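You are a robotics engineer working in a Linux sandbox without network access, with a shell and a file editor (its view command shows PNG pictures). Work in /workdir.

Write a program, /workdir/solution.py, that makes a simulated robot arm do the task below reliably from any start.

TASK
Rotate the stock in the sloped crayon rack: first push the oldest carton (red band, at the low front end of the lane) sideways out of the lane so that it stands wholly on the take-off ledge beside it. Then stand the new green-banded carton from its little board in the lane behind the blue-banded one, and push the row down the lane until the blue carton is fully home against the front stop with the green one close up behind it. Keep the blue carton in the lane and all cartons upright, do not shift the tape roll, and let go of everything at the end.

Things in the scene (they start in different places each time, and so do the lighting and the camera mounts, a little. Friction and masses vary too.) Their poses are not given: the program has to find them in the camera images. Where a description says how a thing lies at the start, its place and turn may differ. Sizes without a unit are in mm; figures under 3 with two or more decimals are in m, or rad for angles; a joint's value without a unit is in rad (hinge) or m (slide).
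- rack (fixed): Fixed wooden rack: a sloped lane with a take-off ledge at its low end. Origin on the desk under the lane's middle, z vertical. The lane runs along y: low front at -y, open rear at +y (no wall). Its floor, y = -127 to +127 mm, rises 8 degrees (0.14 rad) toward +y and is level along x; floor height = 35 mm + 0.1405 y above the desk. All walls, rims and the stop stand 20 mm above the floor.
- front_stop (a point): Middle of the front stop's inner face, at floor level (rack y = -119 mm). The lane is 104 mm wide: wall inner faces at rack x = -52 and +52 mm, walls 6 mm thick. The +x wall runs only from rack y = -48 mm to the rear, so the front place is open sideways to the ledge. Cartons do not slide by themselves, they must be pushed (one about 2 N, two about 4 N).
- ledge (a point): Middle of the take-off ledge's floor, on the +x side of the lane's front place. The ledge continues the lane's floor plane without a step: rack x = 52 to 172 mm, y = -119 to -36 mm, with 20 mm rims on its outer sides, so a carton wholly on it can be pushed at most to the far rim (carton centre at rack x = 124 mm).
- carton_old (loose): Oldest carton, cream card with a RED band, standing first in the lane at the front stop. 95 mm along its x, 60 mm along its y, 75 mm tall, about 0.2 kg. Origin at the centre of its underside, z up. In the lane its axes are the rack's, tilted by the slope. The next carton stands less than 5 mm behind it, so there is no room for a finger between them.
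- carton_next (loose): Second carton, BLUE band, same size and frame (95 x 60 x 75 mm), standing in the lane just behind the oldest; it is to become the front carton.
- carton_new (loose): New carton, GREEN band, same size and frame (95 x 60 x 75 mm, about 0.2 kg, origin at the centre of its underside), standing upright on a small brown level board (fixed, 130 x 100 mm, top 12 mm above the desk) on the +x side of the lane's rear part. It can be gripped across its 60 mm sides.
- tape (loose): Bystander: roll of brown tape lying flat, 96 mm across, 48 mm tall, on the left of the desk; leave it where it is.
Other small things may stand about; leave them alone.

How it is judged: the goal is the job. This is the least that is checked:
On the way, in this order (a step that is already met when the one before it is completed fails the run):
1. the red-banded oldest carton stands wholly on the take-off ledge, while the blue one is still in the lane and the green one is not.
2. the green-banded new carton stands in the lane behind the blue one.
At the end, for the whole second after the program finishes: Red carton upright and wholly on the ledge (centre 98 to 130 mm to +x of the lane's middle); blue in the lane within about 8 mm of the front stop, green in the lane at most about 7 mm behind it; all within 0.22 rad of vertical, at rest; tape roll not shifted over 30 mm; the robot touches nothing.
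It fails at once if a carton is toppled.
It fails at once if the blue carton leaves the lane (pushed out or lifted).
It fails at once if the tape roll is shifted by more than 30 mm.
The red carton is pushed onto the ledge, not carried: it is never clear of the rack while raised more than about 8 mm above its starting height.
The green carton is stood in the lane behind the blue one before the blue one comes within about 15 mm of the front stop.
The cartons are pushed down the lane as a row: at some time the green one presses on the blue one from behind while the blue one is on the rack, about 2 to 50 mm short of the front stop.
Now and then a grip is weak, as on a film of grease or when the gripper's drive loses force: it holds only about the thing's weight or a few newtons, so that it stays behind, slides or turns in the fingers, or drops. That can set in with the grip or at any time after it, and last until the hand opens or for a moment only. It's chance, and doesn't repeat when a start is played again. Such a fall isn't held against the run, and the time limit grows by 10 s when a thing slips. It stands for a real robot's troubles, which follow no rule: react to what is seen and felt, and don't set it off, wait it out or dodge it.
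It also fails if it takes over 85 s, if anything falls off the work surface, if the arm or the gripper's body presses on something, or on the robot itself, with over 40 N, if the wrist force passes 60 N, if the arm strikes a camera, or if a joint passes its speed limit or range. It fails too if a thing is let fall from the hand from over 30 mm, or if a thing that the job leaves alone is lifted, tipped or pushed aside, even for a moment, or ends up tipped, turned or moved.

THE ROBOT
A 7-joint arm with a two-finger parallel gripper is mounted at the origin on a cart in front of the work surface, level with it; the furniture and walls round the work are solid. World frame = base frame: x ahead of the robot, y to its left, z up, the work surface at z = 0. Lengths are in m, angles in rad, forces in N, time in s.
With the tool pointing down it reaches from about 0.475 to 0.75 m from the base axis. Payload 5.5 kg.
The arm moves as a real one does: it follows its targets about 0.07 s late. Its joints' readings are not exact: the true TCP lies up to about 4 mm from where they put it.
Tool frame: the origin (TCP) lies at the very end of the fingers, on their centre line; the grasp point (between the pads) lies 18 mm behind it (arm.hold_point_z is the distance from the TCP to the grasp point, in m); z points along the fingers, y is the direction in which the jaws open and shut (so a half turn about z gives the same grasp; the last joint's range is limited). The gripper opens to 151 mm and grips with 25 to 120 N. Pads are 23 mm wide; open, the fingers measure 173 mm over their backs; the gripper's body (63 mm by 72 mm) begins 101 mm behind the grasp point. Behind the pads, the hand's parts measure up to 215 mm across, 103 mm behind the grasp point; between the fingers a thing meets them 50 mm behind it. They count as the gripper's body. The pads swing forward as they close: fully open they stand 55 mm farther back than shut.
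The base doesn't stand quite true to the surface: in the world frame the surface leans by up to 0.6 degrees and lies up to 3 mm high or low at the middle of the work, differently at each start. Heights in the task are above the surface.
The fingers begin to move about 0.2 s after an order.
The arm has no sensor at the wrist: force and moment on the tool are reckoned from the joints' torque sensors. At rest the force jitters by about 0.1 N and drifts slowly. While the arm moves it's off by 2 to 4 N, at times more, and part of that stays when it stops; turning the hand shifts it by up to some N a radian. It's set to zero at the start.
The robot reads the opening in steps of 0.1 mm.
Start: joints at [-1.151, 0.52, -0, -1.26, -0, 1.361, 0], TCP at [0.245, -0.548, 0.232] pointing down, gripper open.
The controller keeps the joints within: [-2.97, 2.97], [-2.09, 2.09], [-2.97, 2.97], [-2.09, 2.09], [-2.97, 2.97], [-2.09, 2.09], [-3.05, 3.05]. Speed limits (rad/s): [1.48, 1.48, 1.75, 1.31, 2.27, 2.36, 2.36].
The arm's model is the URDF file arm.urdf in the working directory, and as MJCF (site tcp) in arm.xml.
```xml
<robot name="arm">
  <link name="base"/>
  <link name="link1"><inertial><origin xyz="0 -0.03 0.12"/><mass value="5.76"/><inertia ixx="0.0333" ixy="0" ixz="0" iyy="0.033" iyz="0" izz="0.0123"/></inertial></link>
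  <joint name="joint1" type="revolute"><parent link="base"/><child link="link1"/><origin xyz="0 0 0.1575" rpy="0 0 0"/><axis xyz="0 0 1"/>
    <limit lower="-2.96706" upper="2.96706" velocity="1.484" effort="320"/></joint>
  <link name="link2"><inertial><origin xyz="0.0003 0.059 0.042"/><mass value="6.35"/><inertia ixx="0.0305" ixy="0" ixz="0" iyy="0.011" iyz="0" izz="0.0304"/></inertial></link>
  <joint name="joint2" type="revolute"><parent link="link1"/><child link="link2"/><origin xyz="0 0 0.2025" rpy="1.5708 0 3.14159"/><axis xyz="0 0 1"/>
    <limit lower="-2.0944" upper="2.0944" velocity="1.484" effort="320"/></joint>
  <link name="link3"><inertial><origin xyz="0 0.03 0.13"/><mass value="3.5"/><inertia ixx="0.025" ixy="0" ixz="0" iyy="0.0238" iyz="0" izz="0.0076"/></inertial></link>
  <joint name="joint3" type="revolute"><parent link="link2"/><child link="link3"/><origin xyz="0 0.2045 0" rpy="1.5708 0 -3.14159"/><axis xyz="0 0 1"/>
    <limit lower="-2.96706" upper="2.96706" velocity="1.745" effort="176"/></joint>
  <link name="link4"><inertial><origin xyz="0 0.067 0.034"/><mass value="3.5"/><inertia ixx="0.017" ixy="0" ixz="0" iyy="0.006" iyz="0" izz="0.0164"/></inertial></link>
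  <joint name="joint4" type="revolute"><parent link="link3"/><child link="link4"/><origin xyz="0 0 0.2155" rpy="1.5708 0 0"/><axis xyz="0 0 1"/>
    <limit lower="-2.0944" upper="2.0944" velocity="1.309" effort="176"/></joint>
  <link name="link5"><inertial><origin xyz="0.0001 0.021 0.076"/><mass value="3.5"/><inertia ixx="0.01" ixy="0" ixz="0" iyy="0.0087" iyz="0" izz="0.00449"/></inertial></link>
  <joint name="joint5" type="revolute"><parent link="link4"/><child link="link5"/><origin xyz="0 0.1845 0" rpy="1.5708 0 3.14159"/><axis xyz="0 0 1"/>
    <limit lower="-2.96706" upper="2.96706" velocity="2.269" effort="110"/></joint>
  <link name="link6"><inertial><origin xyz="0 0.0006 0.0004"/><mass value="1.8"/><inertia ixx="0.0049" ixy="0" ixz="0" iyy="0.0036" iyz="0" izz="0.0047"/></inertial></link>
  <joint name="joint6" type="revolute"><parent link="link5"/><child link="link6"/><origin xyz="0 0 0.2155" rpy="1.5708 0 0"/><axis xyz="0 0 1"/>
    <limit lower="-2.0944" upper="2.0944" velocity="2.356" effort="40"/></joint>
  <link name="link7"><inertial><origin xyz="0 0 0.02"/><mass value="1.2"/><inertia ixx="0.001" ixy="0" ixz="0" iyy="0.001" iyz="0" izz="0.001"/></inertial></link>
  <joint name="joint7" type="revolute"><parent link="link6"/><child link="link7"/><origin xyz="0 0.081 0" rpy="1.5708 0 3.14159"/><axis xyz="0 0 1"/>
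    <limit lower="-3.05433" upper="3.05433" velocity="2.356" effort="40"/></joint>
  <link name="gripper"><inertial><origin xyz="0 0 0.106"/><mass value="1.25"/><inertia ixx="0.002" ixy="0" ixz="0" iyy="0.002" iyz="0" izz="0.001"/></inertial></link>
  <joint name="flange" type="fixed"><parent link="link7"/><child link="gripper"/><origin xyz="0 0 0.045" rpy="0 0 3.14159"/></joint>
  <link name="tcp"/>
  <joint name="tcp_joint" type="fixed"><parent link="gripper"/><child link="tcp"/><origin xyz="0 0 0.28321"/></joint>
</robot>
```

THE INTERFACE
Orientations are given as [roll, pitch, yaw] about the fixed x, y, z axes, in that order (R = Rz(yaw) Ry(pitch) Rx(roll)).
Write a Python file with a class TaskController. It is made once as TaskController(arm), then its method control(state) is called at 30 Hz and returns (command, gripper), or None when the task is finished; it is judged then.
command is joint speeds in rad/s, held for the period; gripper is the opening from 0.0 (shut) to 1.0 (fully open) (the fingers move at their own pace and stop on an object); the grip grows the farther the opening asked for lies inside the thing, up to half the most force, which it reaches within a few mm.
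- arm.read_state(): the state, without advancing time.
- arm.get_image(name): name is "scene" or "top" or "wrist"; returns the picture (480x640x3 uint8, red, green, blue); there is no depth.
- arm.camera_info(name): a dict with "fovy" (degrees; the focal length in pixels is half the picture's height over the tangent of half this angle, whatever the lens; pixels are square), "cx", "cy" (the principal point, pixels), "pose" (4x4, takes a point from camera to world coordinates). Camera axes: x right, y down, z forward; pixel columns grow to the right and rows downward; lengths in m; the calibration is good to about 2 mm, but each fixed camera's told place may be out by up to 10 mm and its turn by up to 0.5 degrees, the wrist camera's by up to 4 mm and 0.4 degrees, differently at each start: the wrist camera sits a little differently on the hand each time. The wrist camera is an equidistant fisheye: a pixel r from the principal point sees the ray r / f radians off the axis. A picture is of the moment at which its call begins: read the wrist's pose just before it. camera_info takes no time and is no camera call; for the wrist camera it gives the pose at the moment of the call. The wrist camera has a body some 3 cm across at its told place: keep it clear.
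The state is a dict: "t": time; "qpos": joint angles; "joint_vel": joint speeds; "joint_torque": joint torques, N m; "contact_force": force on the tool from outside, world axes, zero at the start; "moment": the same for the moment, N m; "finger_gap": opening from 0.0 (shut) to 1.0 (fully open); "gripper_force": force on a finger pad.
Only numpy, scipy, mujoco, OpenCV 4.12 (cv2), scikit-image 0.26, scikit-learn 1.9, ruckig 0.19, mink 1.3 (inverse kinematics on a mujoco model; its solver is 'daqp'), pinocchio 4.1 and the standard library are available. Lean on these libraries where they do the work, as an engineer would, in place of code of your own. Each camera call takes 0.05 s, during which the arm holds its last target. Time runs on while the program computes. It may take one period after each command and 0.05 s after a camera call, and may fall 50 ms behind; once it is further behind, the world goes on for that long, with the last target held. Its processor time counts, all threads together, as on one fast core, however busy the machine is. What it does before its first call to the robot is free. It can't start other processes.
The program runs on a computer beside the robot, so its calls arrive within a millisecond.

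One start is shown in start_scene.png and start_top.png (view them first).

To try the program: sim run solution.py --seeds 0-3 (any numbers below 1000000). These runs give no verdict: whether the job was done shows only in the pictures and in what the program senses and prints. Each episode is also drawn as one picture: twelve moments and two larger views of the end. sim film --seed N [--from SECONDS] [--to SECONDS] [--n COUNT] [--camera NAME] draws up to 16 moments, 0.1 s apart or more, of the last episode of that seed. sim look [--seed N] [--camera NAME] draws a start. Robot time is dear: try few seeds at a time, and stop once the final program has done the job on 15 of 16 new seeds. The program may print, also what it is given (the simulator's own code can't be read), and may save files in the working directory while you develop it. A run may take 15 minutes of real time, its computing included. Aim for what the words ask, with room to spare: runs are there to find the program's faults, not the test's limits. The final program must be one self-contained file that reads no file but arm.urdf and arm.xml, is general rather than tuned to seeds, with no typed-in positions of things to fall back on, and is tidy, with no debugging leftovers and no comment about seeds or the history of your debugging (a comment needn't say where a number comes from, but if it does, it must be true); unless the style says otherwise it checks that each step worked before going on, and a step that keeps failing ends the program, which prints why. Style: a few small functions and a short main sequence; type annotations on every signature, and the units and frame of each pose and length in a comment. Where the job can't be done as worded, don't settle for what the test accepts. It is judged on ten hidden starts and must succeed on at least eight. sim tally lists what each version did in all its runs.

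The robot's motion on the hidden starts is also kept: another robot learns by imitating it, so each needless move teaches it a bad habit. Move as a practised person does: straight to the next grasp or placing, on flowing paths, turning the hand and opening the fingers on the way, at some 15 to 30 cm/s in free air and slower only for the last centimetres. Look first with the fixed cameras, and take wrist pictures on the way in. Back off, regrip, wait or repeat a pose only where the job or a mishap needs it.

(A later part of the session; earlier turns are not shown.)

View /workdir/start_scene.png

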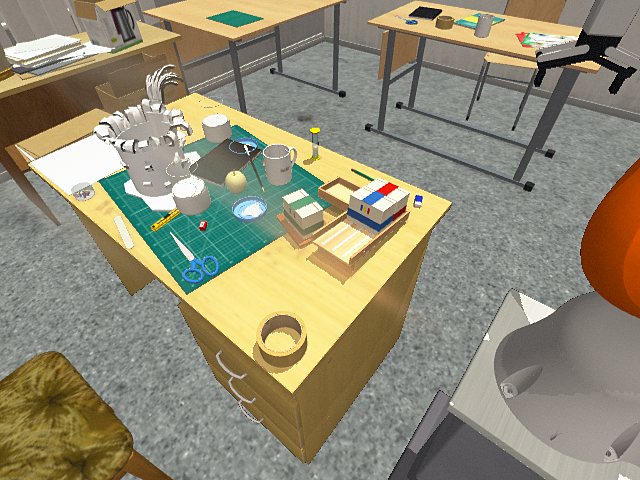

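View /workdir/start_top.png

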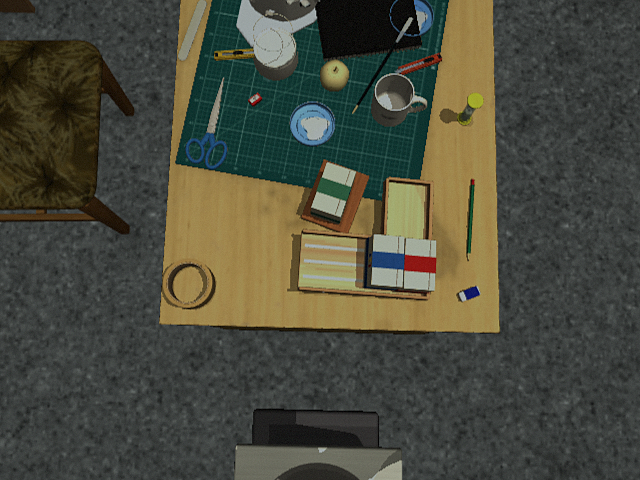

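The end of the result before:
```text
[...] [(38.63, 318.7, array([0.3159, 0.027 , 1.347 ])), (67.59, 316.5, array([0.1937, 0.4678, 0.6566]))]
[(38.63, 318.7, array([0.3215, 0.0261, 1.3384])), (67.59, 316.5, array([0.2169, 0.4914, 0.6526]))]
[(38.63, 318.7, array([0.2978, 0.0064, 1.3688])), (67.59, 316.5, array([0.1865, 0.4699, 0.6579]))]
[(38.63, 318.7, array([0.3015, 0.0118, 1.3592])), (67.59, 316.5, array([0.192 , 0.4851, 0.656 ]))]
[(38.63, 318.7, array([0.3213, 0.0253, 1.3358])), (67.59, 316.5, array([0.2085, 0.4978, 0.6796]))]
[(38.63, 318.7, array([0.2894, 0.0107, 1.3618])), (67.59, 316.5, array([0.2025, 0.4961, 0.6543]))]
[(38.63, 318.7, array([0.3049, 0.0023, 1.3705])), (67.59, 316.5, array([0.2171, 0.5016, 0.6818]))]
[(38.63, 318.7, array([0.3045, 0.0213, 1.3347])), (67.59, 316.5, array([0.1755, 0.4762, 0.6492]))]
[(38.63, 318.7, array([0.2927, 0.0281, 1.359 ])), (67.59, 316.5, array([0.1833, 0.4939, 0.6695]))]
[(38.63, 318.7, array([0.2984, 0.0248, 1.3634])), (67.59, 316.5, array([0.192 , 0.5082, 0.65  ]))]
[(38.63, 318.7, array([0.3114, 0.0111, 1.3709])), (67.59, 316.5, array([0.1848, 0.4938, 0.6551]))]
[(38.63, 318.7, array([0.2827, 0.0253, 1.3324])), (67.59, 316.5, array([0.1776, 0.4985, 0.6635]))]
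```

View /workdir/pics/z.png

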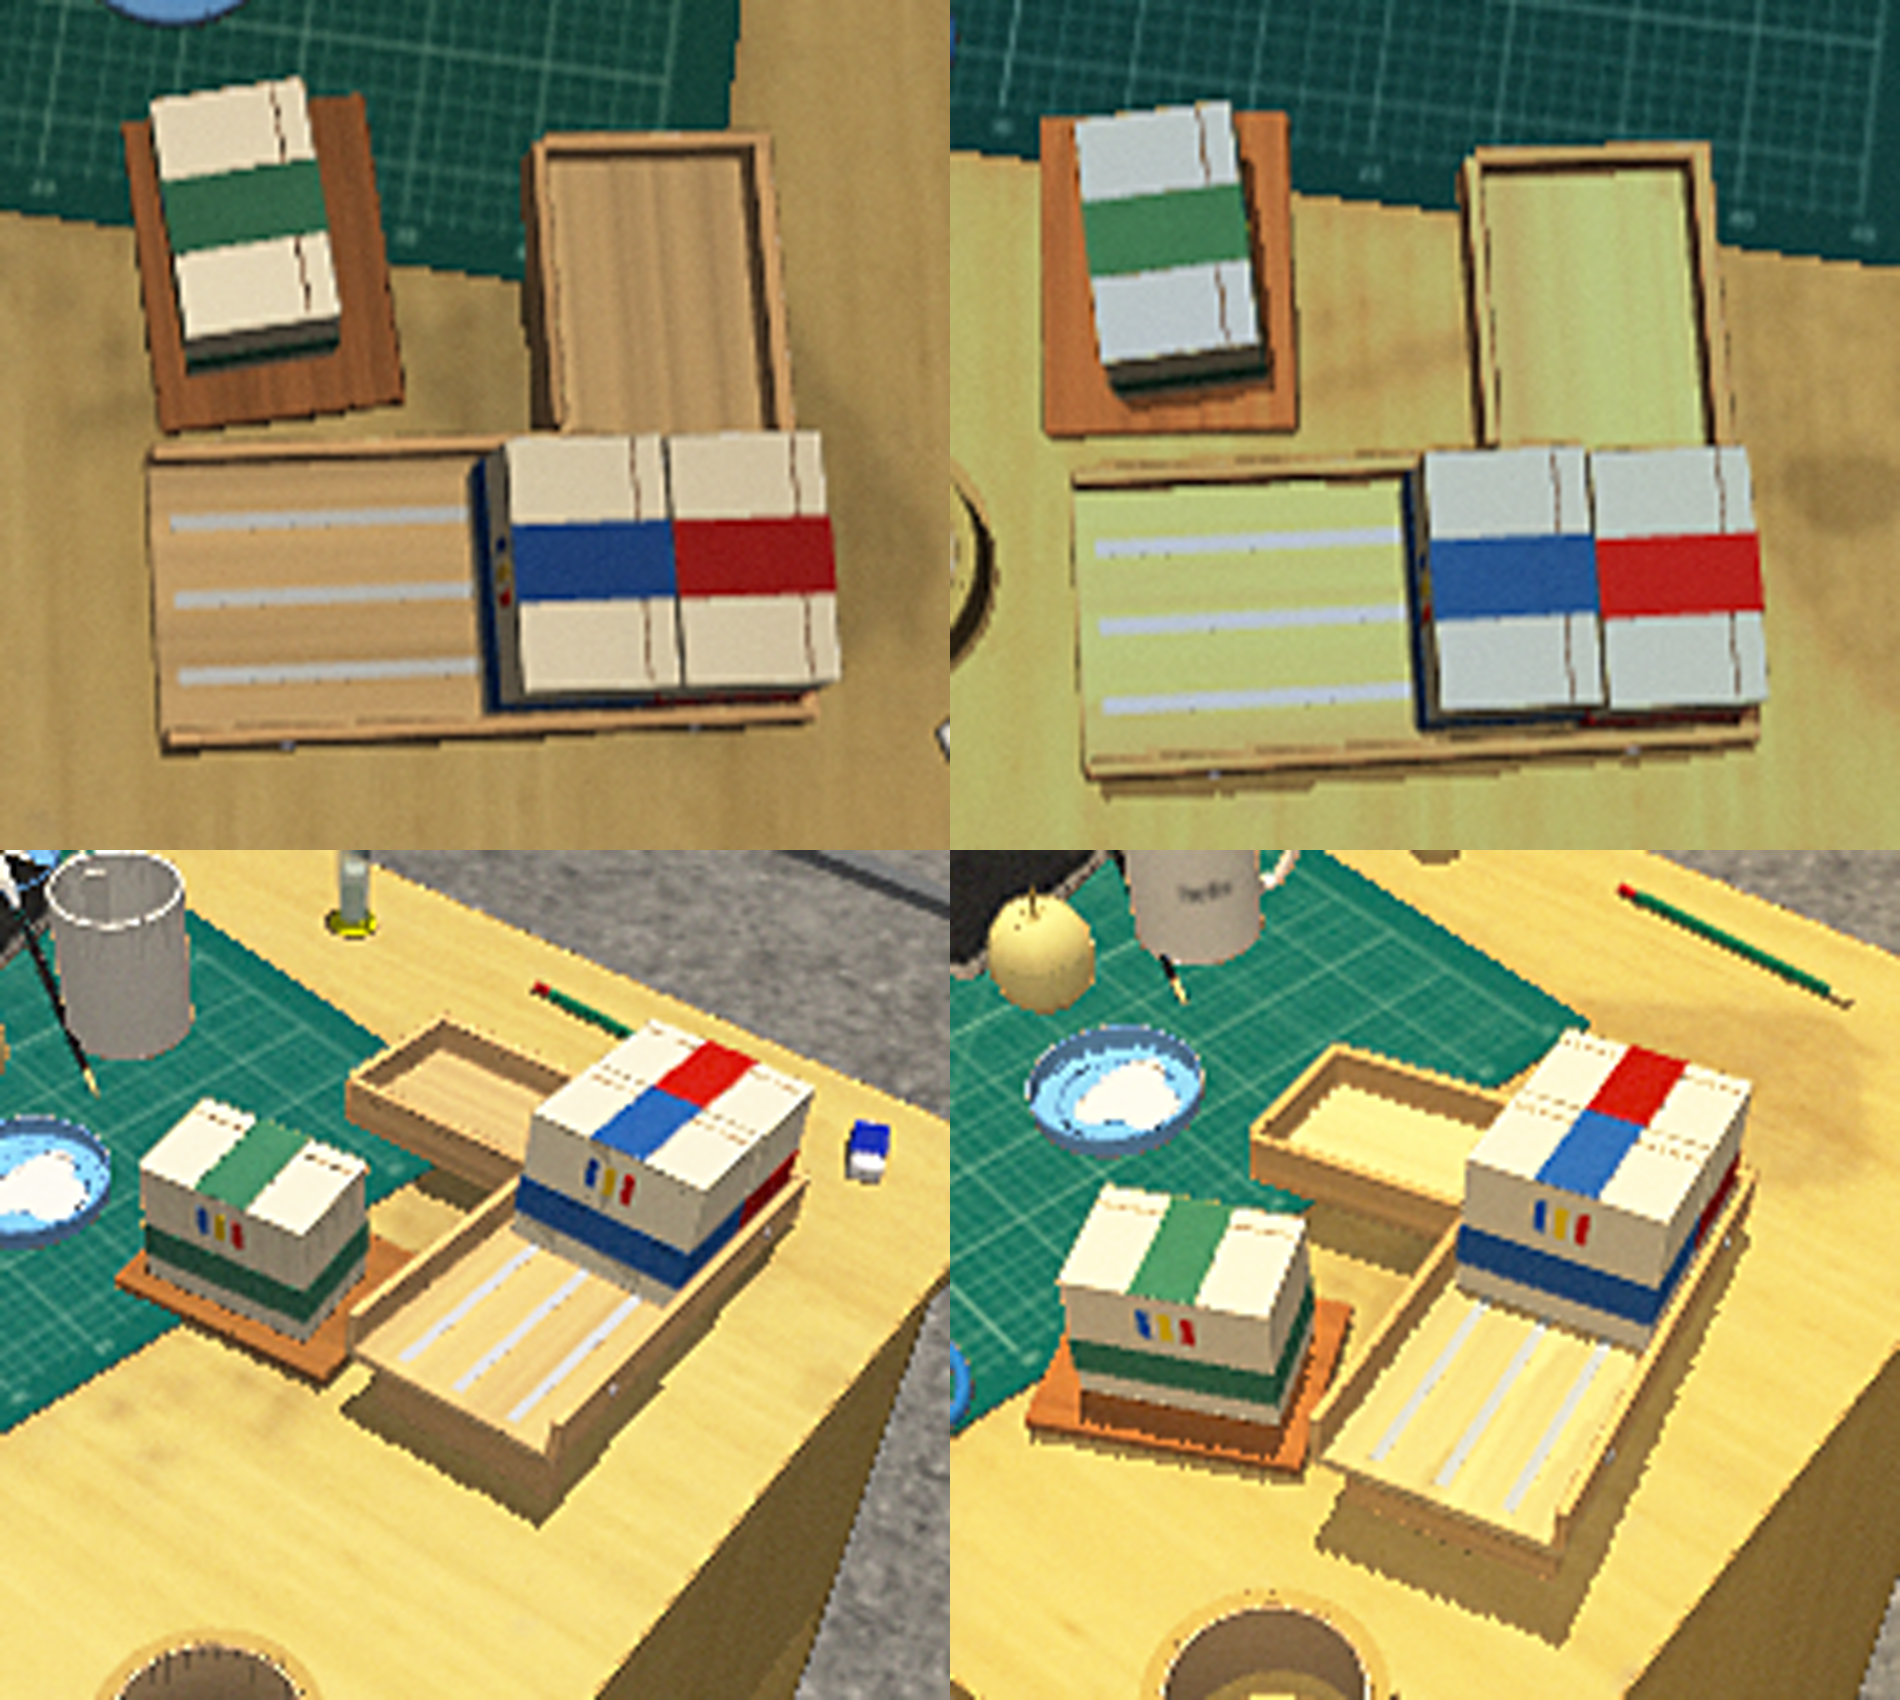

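```bash
cd /workdir; cat > base.py <<'E'
from __future__ import annotations
import cv2, mink, mujoco, numpy as np, ruckig
from dataclasses import dataclass
from scipy.spatial.transform import Rotation
cv2.setNumThreads(1)
DT=1/30
def pose(xyz=(0,0,0), rpy=(0,0,0)):
    T=np.eye(4);T[:3,:3]=Rotation.from_euler('xyz',rpy).as_matrix();T[:3,3]=xyz;return T
def apply(T,p): return p@T[:3,:3].T+T[:3,3]
DOWN=pose(rpy=(np.pi,0,0))
class View:
    def __init__(s,name,info,image):
        s.image=image;s.pose=np.array(info['pose']);s.fisheye=name=='wrist'
        s.f=240/np.tan(np.radians(info['fovy'])/2);s.c=np.array([info['cx'],info['cy']])
    def project(s,p):
        q=(p-s.pose[:3,3])@s.pose[:3,:3]
        r=np.maximum(np.hypot(q[...,0],q[...,1]),1e-9)
        k=np.arctan2(r,q[...,2])/r if s.fisheye else 1/q[...,2]
        return s.c+s.f*q[...,:2]*k[...,None]
def masks(im):
    h,sa,v=cv2.split(cv2.cvtColor(im,cv2.COLOR_RGB2HSV))
    vivid=(sa>80)&(v>35)
    return dict(red=vivid&((h<6)|(h>170)),blue=vivid&(h>100)&(h<125),green=(sa>50)&(v>35)&(h>50)&(h<90),cream=(sa<85)&(v>120))
def find(view,col,z):
    px=.002
    gx,gy=np.meshgrid(np.arange(.3,.9,px),np.arange(-.35,.35,px),indexing='ij')
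    P=np.dstack([gx,gy,np.full_like(gx,z)])
    im=cv2.remap(view.image,view.project(P).astype(np.float32),None,cv2.INTER_LINEAR)
    m=masks(im);best=(-1,)
    u,v=np.mgrid[-30:31,-30:31]*px
    for yaw in np.radians(np.arange(-90,90,5)):
        x=abs(u*np.cos(yaw)+v*np.sin(yaw));y=abs(-u*np.sin(yaw)+v*np.cos(yaw))
        b=((x<.015)&(y<.03)).astype(np.float32);c=((x>.015)&(x<.0475)&(y<.03)).astype(np.float32)
        sc=cv2.filter2D(m[col].astype(np.float32),-1,b/b.sum())*cv2.filter2D(m['cream'].astype(np.float32),-1,c/c.sum())
        i=np.unravel_index(sc.argmax(),sc.shape)
        if sc[i]>best[0]:best=(sc[i],P[i],yaw)
    return best
class Hand:
    def __init__(s):
        s.model=mujoco.MjModel.from_xml_path('arm.xml');s.cfg=mink.Configuration(s.model)
        s.task=mink.FrameTask('tcp','site',1.0,0.5)
        s.post=mink.PostureTask(s.model,cost=[0,0,2e-2,0,0,0,0],gain=.1);s.post.set_target(np.zeros(7))
        s.lim=[mink.ConfigurationLimit(s.model,min_distance_from_limits=.02)]
        s.legs=[];s.grip=1.
    def start(s,st):
        s.cfg.update(st['qpos']);s.goal=s.vec(s.cfg.get_transform_frame_to_world('tcp','site').as_matrix())
    def vec(s,T): return np.r_[T[:3,3],Rotation.from_matrix(T[:3,:3]@DOWN[:3,:3].T).as_rotvec()]
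    def tick(s):
        x=s.goal.copy()
        for l in s.legs:
            l[2]+=DT;u=min(l[2]/l[1],1);x-=l[0]*(1-u**3*(10-15*u+6*u*u))
        s.legs=[l for l in s.legs if l[2]<l[1]]
        T=np.eye(4);T[:3,3]=x[:3];T[:3,:3]=Rotation.from_rotvec(x[3:]).as_matrix()@DOWN[:3,:3]
        s.task.set_target(mink.SE3.from_matrix(T))
        v=mink.solve_ik(s.cfg,[s.task,s.post],DT,'daqp',damping=1e-6,limits=s.lim)
        s.cfg.integrate_inplace(v,DT)
        return v,s.grip
    def move(s,T,dur):
        g=s.vec(T);s.legs.append([g-s.goal,dur,0]);s.goal=g
        while s.legs: yield s.tick()
    def wait(s,t):
        for _ in range(round(t/DT)): yield s.tick()
E
cat > t.py <<'E'
from base import *
import pickle,time
np.set_printoptions(precision=3,suppress=True)
for i in range(12):
    d=pickle.load(open(f'data/s{i}.pkl','rb'));v=View('top',*d['top']);t=time.time()
    r=[find(v,c,z) for c,z in(('red',.097),('blue',.105),('green',.087))]
    print(i,*[f'{a:.2f} {b} {c:.2f} |' for a,b,c in r],time.time()-t)
E
python3 t.py
cat base.py > probe2.py; cat >> probe2.py <<'E'
import pickle
class TaskController:
    def __init__(s,arm): s.arm=arm;s.h=Hand();s.g=s.run();s.out=[]
    def control(s,st):
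        s.st=st;return next(s.g,None)
    def snap(s,*names):
        for n in names: s.out.append((n,s.arm.camera_info(n),s.arm.get_image(n),s.st))
    def run(s):
        h=s.h;h.start(s.st);s.snap('top');v=View(*s.out[0][:3])
        r,b,g=[find(v,c,z) for c,z in(('red',.097),('blue',.105),('green',.087))]
        R=pose(r[1],(0,0,r[2]));G=pose(g[1],(0,0,g[2]));h.grip=0
        for k,c in enumerate(h.move(R@pose((-.05,0,.05))@DOWN,2.5)):
            if k==38: s.snap('wrist')
            if k<50: print(k,round(s.st['t'],3),round(s.st['qpos'][0],4),round(h.cfg.q[0],4),round(s.st['joint_vel'][0],3),round(s.st['finger_gap'],3),s.st['contact_force'].round(1))
            yield c
        yield from h.wait(.4);s.snap('wrist','scene');print(s.st['qpos']-h.cfg.q,h.cfg.q)
        h.grip=.6
        yield from h.move(G@pose((0,0,.06))@DOWN,1.5);yield from h.wait(.3);s.snap('wrist','scene')
        h.grip=0
        for yaw,rp in((-.95,(0,-.5)),(.62,(-.5,0))):
            yield from h.move(pose((.5,.2,.3),(rp[0],rp[1],yaw))@DOWN,3);yield from h.wait(.3);s.snap('scene','top')
        pickle.dump(s.out,open('data/q.pkl','wb'))
E
sim run probe2.py --seeds 3
```

```text
0 0.89 [ 0.526 -0.212  0.097] -0.26 | 0.90 [ 0.54  -0.154  0.105] -0.26 | 0.91 [ 0.704 -0.112  0.087] -0.61 | 1.292785882949829
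1 0.84 [ 0.516 -0.048  0.097] 0.17 | 0.87 [0.502 0.01  0.105] 0.17 | 0.89 [0.618 0.152 0.087] 0.44 | 1.328127384185791
2 0.87 [ 0.486 -0.126  0.097] -0.26 | 0.88 [ 0.496 -0.066  0.105] -0.26 | 0.90 [0.658 0.    0.087] 0.00 | 1.3109595775604248
3 0.92 [ 0.506 -0.192  0.097] 0.00 | 0.94 [ 0.504 -0.132  0.105] 0.00 | 0.93 [ 0.646 -0.004  0.087] 0.17 | 1.2704439163208008
4 0.97 [ 0.482 -0.07   0.097] 0.00 | 0.93 [ 0.482 -0.01   0.105] 0.00 | 0.95 [0.62  0.114 0.087] 0.09 | 1.2631351947784424
5 0.90 [ 0.51  -0.09   0.097] -0.17 | 0.91 [ 0.516 -0.032  0.105] -0.17 | 0.95 [0.678 0.058 0.087] 0.26 | 1.256807565689087
6 0.91 [ 0.49  -0.16   0.097] -0.09 | 0.90 [ 0.488 -0.1    0.105] -0.09 | 0.94 [0.638 0.03  0.087] 0.26 | 1.276015281677246
7 0.91 [ 0.474 -0.138  0.097] -0.17 | 0.87 [ 0.484 -0.08   0.105] -0.17 | 0.90 [0.636 0.004 0.087] -0.09 | 1.2724645137786865
8 0.90 [ 0.526 -0.048  0.097] 0.09 | 0.91 [0.514 0.012 0.105] 0.09 | 0.95 [0.644 0.128 0.087] -0.09 | 1.2733573913574219
9 0.89 [ 0.518 -0.2    0.097] 0.09 | 0.90 [ 0.51  -0.14   0.105] 0.09 | 0.96 [ 0.642 -0.024  0.087] 0.44 | 1.272834300994873
10 0.87 [ 0.516 -0.158  0.097] -0.17 | 0.89 [ 0.528 -0.1    0.105] -0.17 | 0.90 [ 0.694 -0.014  0.087] 0.09 | 1.2669918537139893
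11 0.87 [ 0.454 -0.124  0.097] -0.26 | 0.89 [ 0.468 -0.066  0.105] -0.26 | 0.89 [0.63  0.016 0.087] -0.44 | 1.250842809677124
seed 3: ran (14.62 s, 1.46 s of it while the program computed)
  peaks (forces smoothed over 0.04 s; joint_speed as a share of its limit): {'wrist_N': 7.23, 'joint_speed': 0.58}
  printed:
    0 0.0 -1.151 -1.151 0.001 1.0 [0. 0. 0.]
    1 1.542 -1.151 -1.1509 -0.002 1.0 [-0.  -0.2 -0.1]
    2 1.575 -1.151 -1.1507 0.001 1.0 [-0.1 -0.1  0.1]
    3 1.608 -1.1509 -1.1502 0.002 1.0 [-0.1 -0.2  0.1]
    4 1.642 -1.1508 -1.1495 0.006 1.0 [-0.3 -0.2 -0.1]
    5 1.675 -1.1505 -1.1484 0.008 1.0 [-0.5 -0.3 -0.2]
    6 1.708 -1.15 -1.147 0.017 1.0 [-0.7 -0.5 -0.2]
    7 1.742 -1.1493 -1.1452 0.026 0.981 [-0.7 -1.   0.1]
    8 1.775 -1.1482 -1.1429 0.036 0.959 [-0.8 -1.3  0.3]
    9 1.808 -1.1467 -1.1401 0.053 0.933 [-0.6 -1.9 -0.2]
    10 1.842 -1.1448 -1.1368 0.066 0.906 [-0.7 -1.9 -0.2]
    11 1.875 -1.1425 -1.1329 0.078 0.875 [-0.3 -1.6 -0.6]
    12 1.908 -1.1396 -1.1284 0.093 0.842 [-0.9 -1.9 -0.7]
    13 1.942 -1.1363 -1.1233 0.11 0.806 [-0.8 -2.3 -0.7]
    14 1.975 -1.1323 -1.1176 0.128 0.768 [-0.3 -2.9 -1. ]
    15 2.008 -1.1278 -1.1113 0.144 0.728 [-0.3 -2.6 -1.8]
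    16 2.042 -1.1227 -1.1042 0.163 0.685 [-0.3 -2.6 -2. ]
    17 2.075 -1.1169 -1.0965 0.182 0.641 [-0.1 -1.9 -2.3]
    18 2.108 -1.1105 -1.0881 0.203 0.594 [-1.1 -2.7 -2.4]
    19 2.142 -1.1034 -1.079 0.224 0.552 [-1.2 -3.3 -2.4]
    20 2.175 -1.0957 -1.0692 0.245 0.516 [-1.9 -3.1 -2.1]
    21 2.208 -1.0872 -1.0587 0.263 0.48 [-1.8 -2.2 -2.6]
    22 2.242 -1.078 -1.0474 0.284 0.445 [-2.2 -0.7 -1.8]
    23 2.275 -1.0682 -1.0355 0.305 0.41 [-1.8 -1.9 -1.7]
    24 2.308 -1.0576 -1.0228 0.329 0.374 [-2.2 -2.3 -1.6]
    25 2.342 -1.0463 -1.0094 0.349 0.339 [-2.  -1.9 -1.8]
    26 2.375 -1.0343 -0.9953 0.372 0.304 [-1.7 -2.3 -1.9]
    27 2.408 -1.0216 -0.9806 0.39 0.268 [-0.8 -2.7 -1.9]
    28 2.442 -1.0081 -0.9652 0.414 0.233 [-0.9 -2.6 -2.9]
    29 2.475 -0.994 -0.9492 0.431 0.198 [-0.7 -2.5 -2.9]
    30 2.508 -0.9793 -0.9326 0.453 0.162 [-1.2 -2.2 -2.5]
    31 2.542 -0.9638 -0.9154 0.471 0.127 [-0.9 -1.9 -1.3]
    32 2.575 -0.9478 -0.8978 0.492 0.092 [-1.3 -1.2 -1.3]
    33 2.608 -0.9312 -0.8796 0.507 0.056 [-0.7 -0.6 -1.1]
    34 2.642 -0.914 -0.861 0.523 0.021 [-1.7 -1.  -1.5]
    35 2.675 -0.8963 -0.842 0.541 0.002 [-2.7 -1.5 -2.8]
    36 2.708 -0.8781 -0.8228 0.55 0.0 [-2.3 -1.6 -2.8]
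    37 2.742 -0.8595 -0.8032 0.564 0.0 [-1.2 -1.3 -2.8]
    38 2.775 -0.8405 -0.7835 0.575 0.0 [-0.2 -1.4 -1.3]
    39 2.858 -0.8062 -0.7637 0.245 0.0 [-1.2 -3.5 -0.1]
    40 2.892 -0.7955 -0.7438 0.396 0.0 [-3.9 -8.2  0.8]
    41 2.925 -0.78 -0.724 0.514 0.0 [-2.5 -5.  -1.2]
    42 2.958 -0.7618 -0.7042 0.569 -0.0 [-0.6 -1.9 -2.1]
    43 2.992 -0.7425 -0.6847 0.587 0.0 [-0.  -1.5 -1.6]
    44 3.025 -0.7228 -0.6654 0.59 -0.0 [ 0.3 -1.1 -2.9]
    45 3.058 -0.7031 -0.6464 0.589 -0.0 [-0.6 -0.3 -2.2]
    46 3.092 -0.6836 -0.6279 0.581 -0.0 [-0.6 -1.1 -2.6]
    47 3.125 -0.6643 -0.6098 0.572 -0.0 [-0.4 -1.5 -1.6]
    48 3.158 -0.6454 -0.5922 0.562 -0.0 [-0.8 -1.5 -1.7]
    49 3.192 -0.6269 -0.5752 0.545 -0.0 [-0.5 -1.2 -2.1]
    [-1.95898975e-05 -1.20961480e-05  6.73640362e-06  2.91840851e-07
     -3.96826479e-05  9.16126182e-07 -8.42523588e-06] [-3.98546923e-01  3.57098344e-01  3.02322980e-05 -1.72949895e+00
     -1.57812946e-05  1.05499271e+00 -3.98506991e-01]
seed 3 drawn, picture: /workdir/pics/film_13_3.png
1 run
```

```bash
cd /workdir; cp data/q.pkl data/q3.pkl; python3 -c "
import pickle,cv2,numpy as np
o=pickle.load(open('data/q.pkl','rb'));ims=[x[2][:,:,::-1] for x in o[1:]]
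cv2.imwrite('pics/a.png',np.vstack([np.hstack(ims[i:i+3]) for i in (0,3,6)]))"
```

View /workdir/pics/a.png

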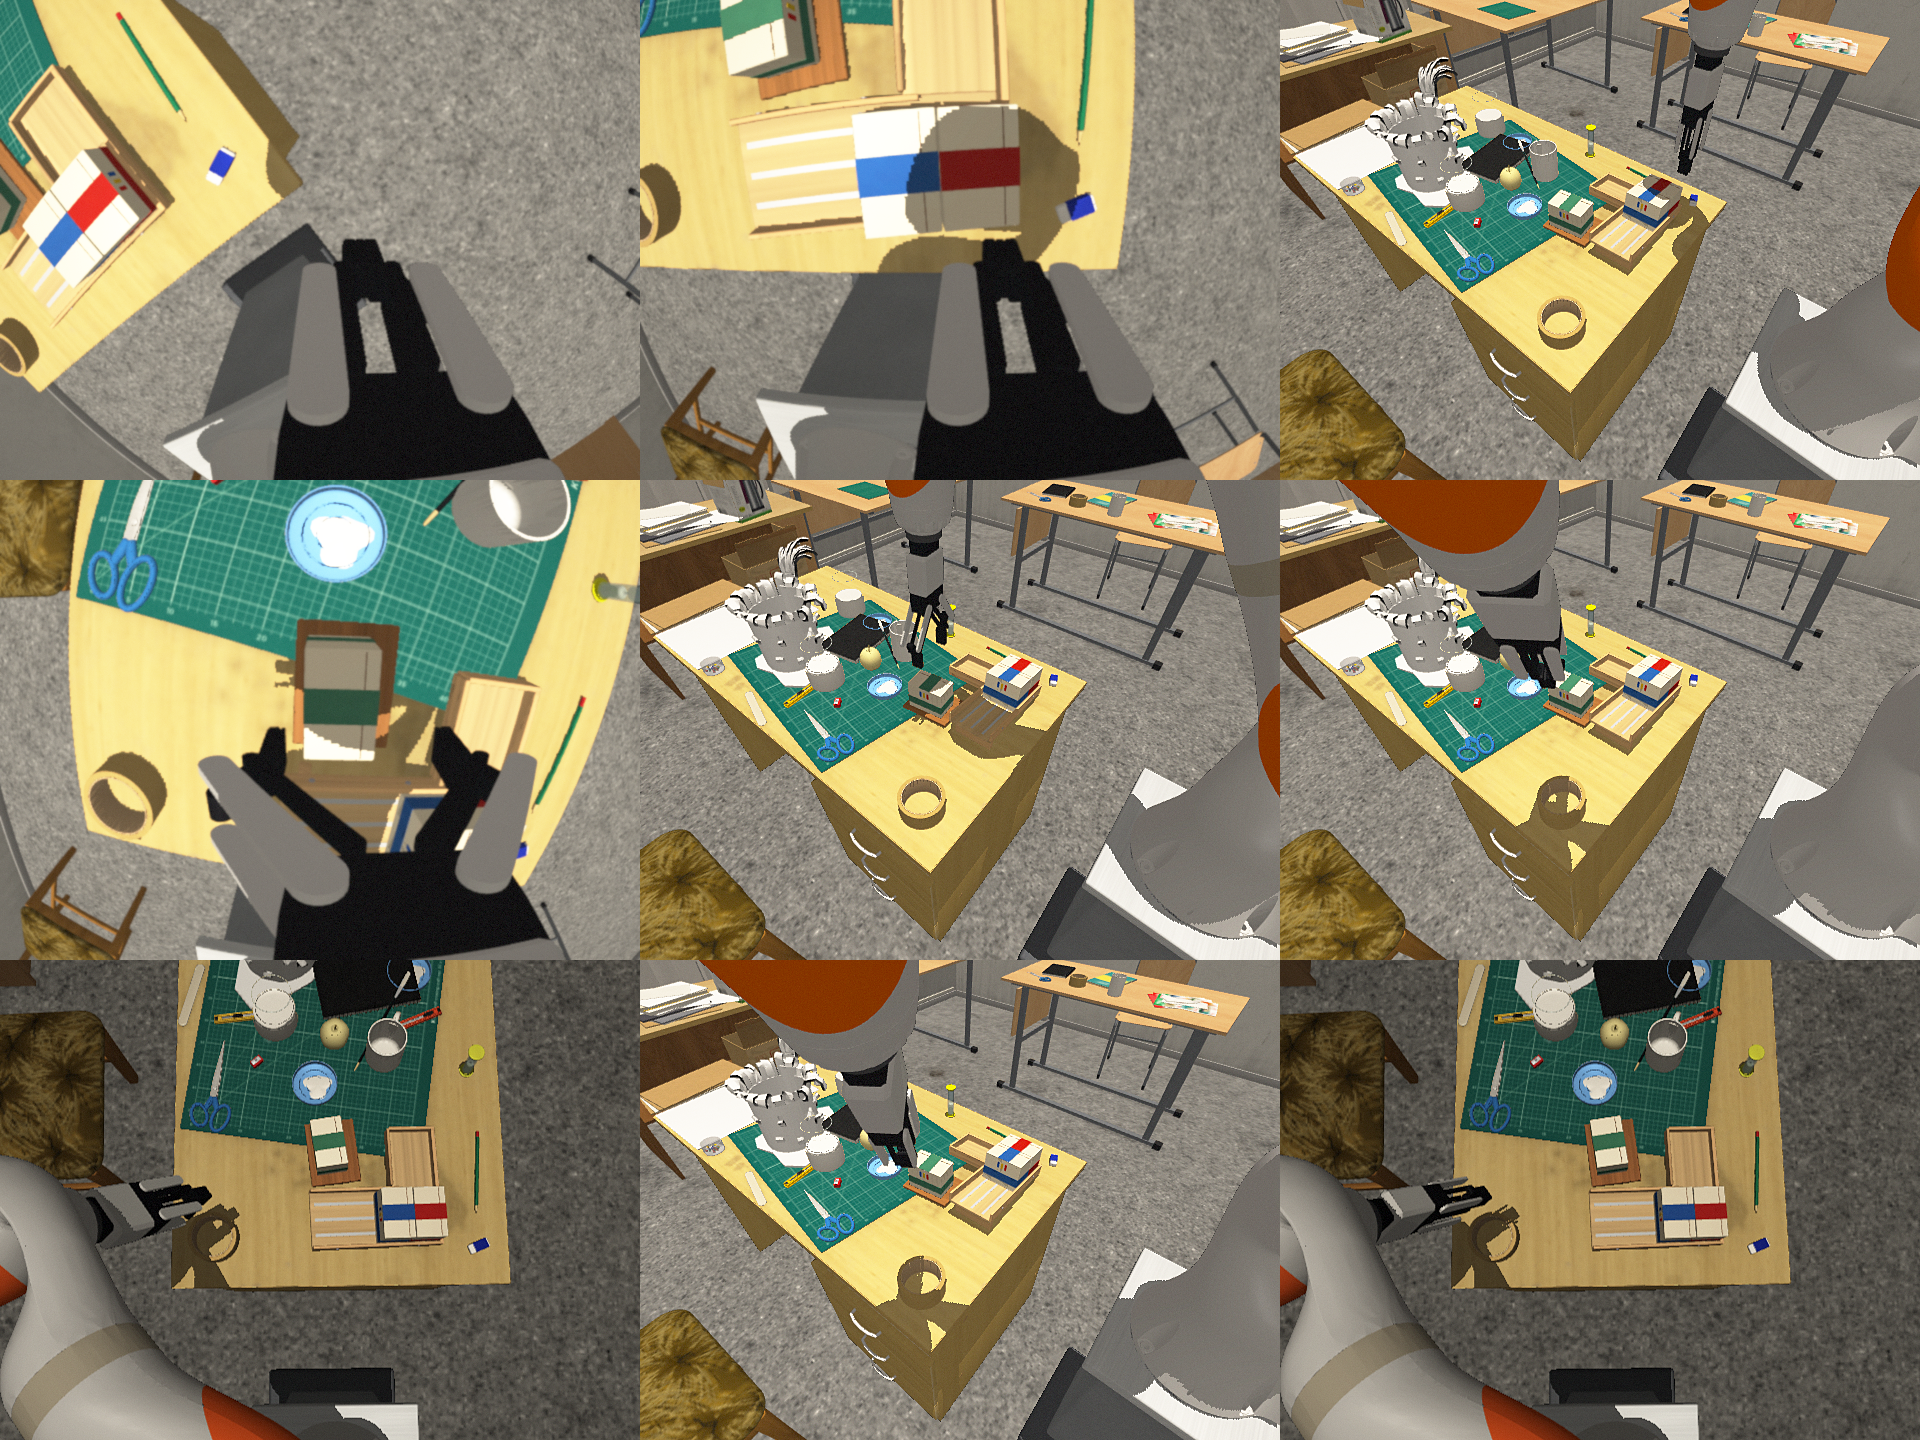

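```bash
cd /workdir; cat > t.py <<'E'
from base import *
import pickle
o=pickle.load(open('data/q3.pkl','rb'));h=Hand()
def rect(k,axis,off):
    v=View(*o[k][:3]);h.cfg.update(o[k][3]['qpos']);T=h.cfg.get_transform_frame_to_world('tcp','site').as_matrix()
    z,a=np.mgrid[-.14:.02:.0002,-.06:.06:.0002]
    P=np.dstack([a*0+off,a,z] if axis=='y' else [a,a*0+off,z])
    im=cv2.remap(v.image[:,:,::-1].copy(),v.project(apply(T,P)).astype(np.float32),None,cv2.INTER_CUBIC)
    im=(255*(im/255)**.55).astype(np.uint8)
    for i in range(0,800,50): im[i,::2]=(0,0,255) if i==700 else (0,200,0)
    for i in range(0,600,50): im[::2,i]=(0,0,255) if i==300 else (0,200,0)
    return im[:800,:600]
cv2.imwrite('pics/a.png',np.vstack([np.hstack([rect(2,'y',.0115),rect(2,'y',.02),rect(4,'y',.0115)]),np.hstack([rect(3,'x',0),rect(7,'y',0),rect(9,'y',0)])]))
print(o[4][3]['finger_gap'])
E
python3 t.py
```

View /workdir/pics/a.png

```text
0.6001657824933687
```

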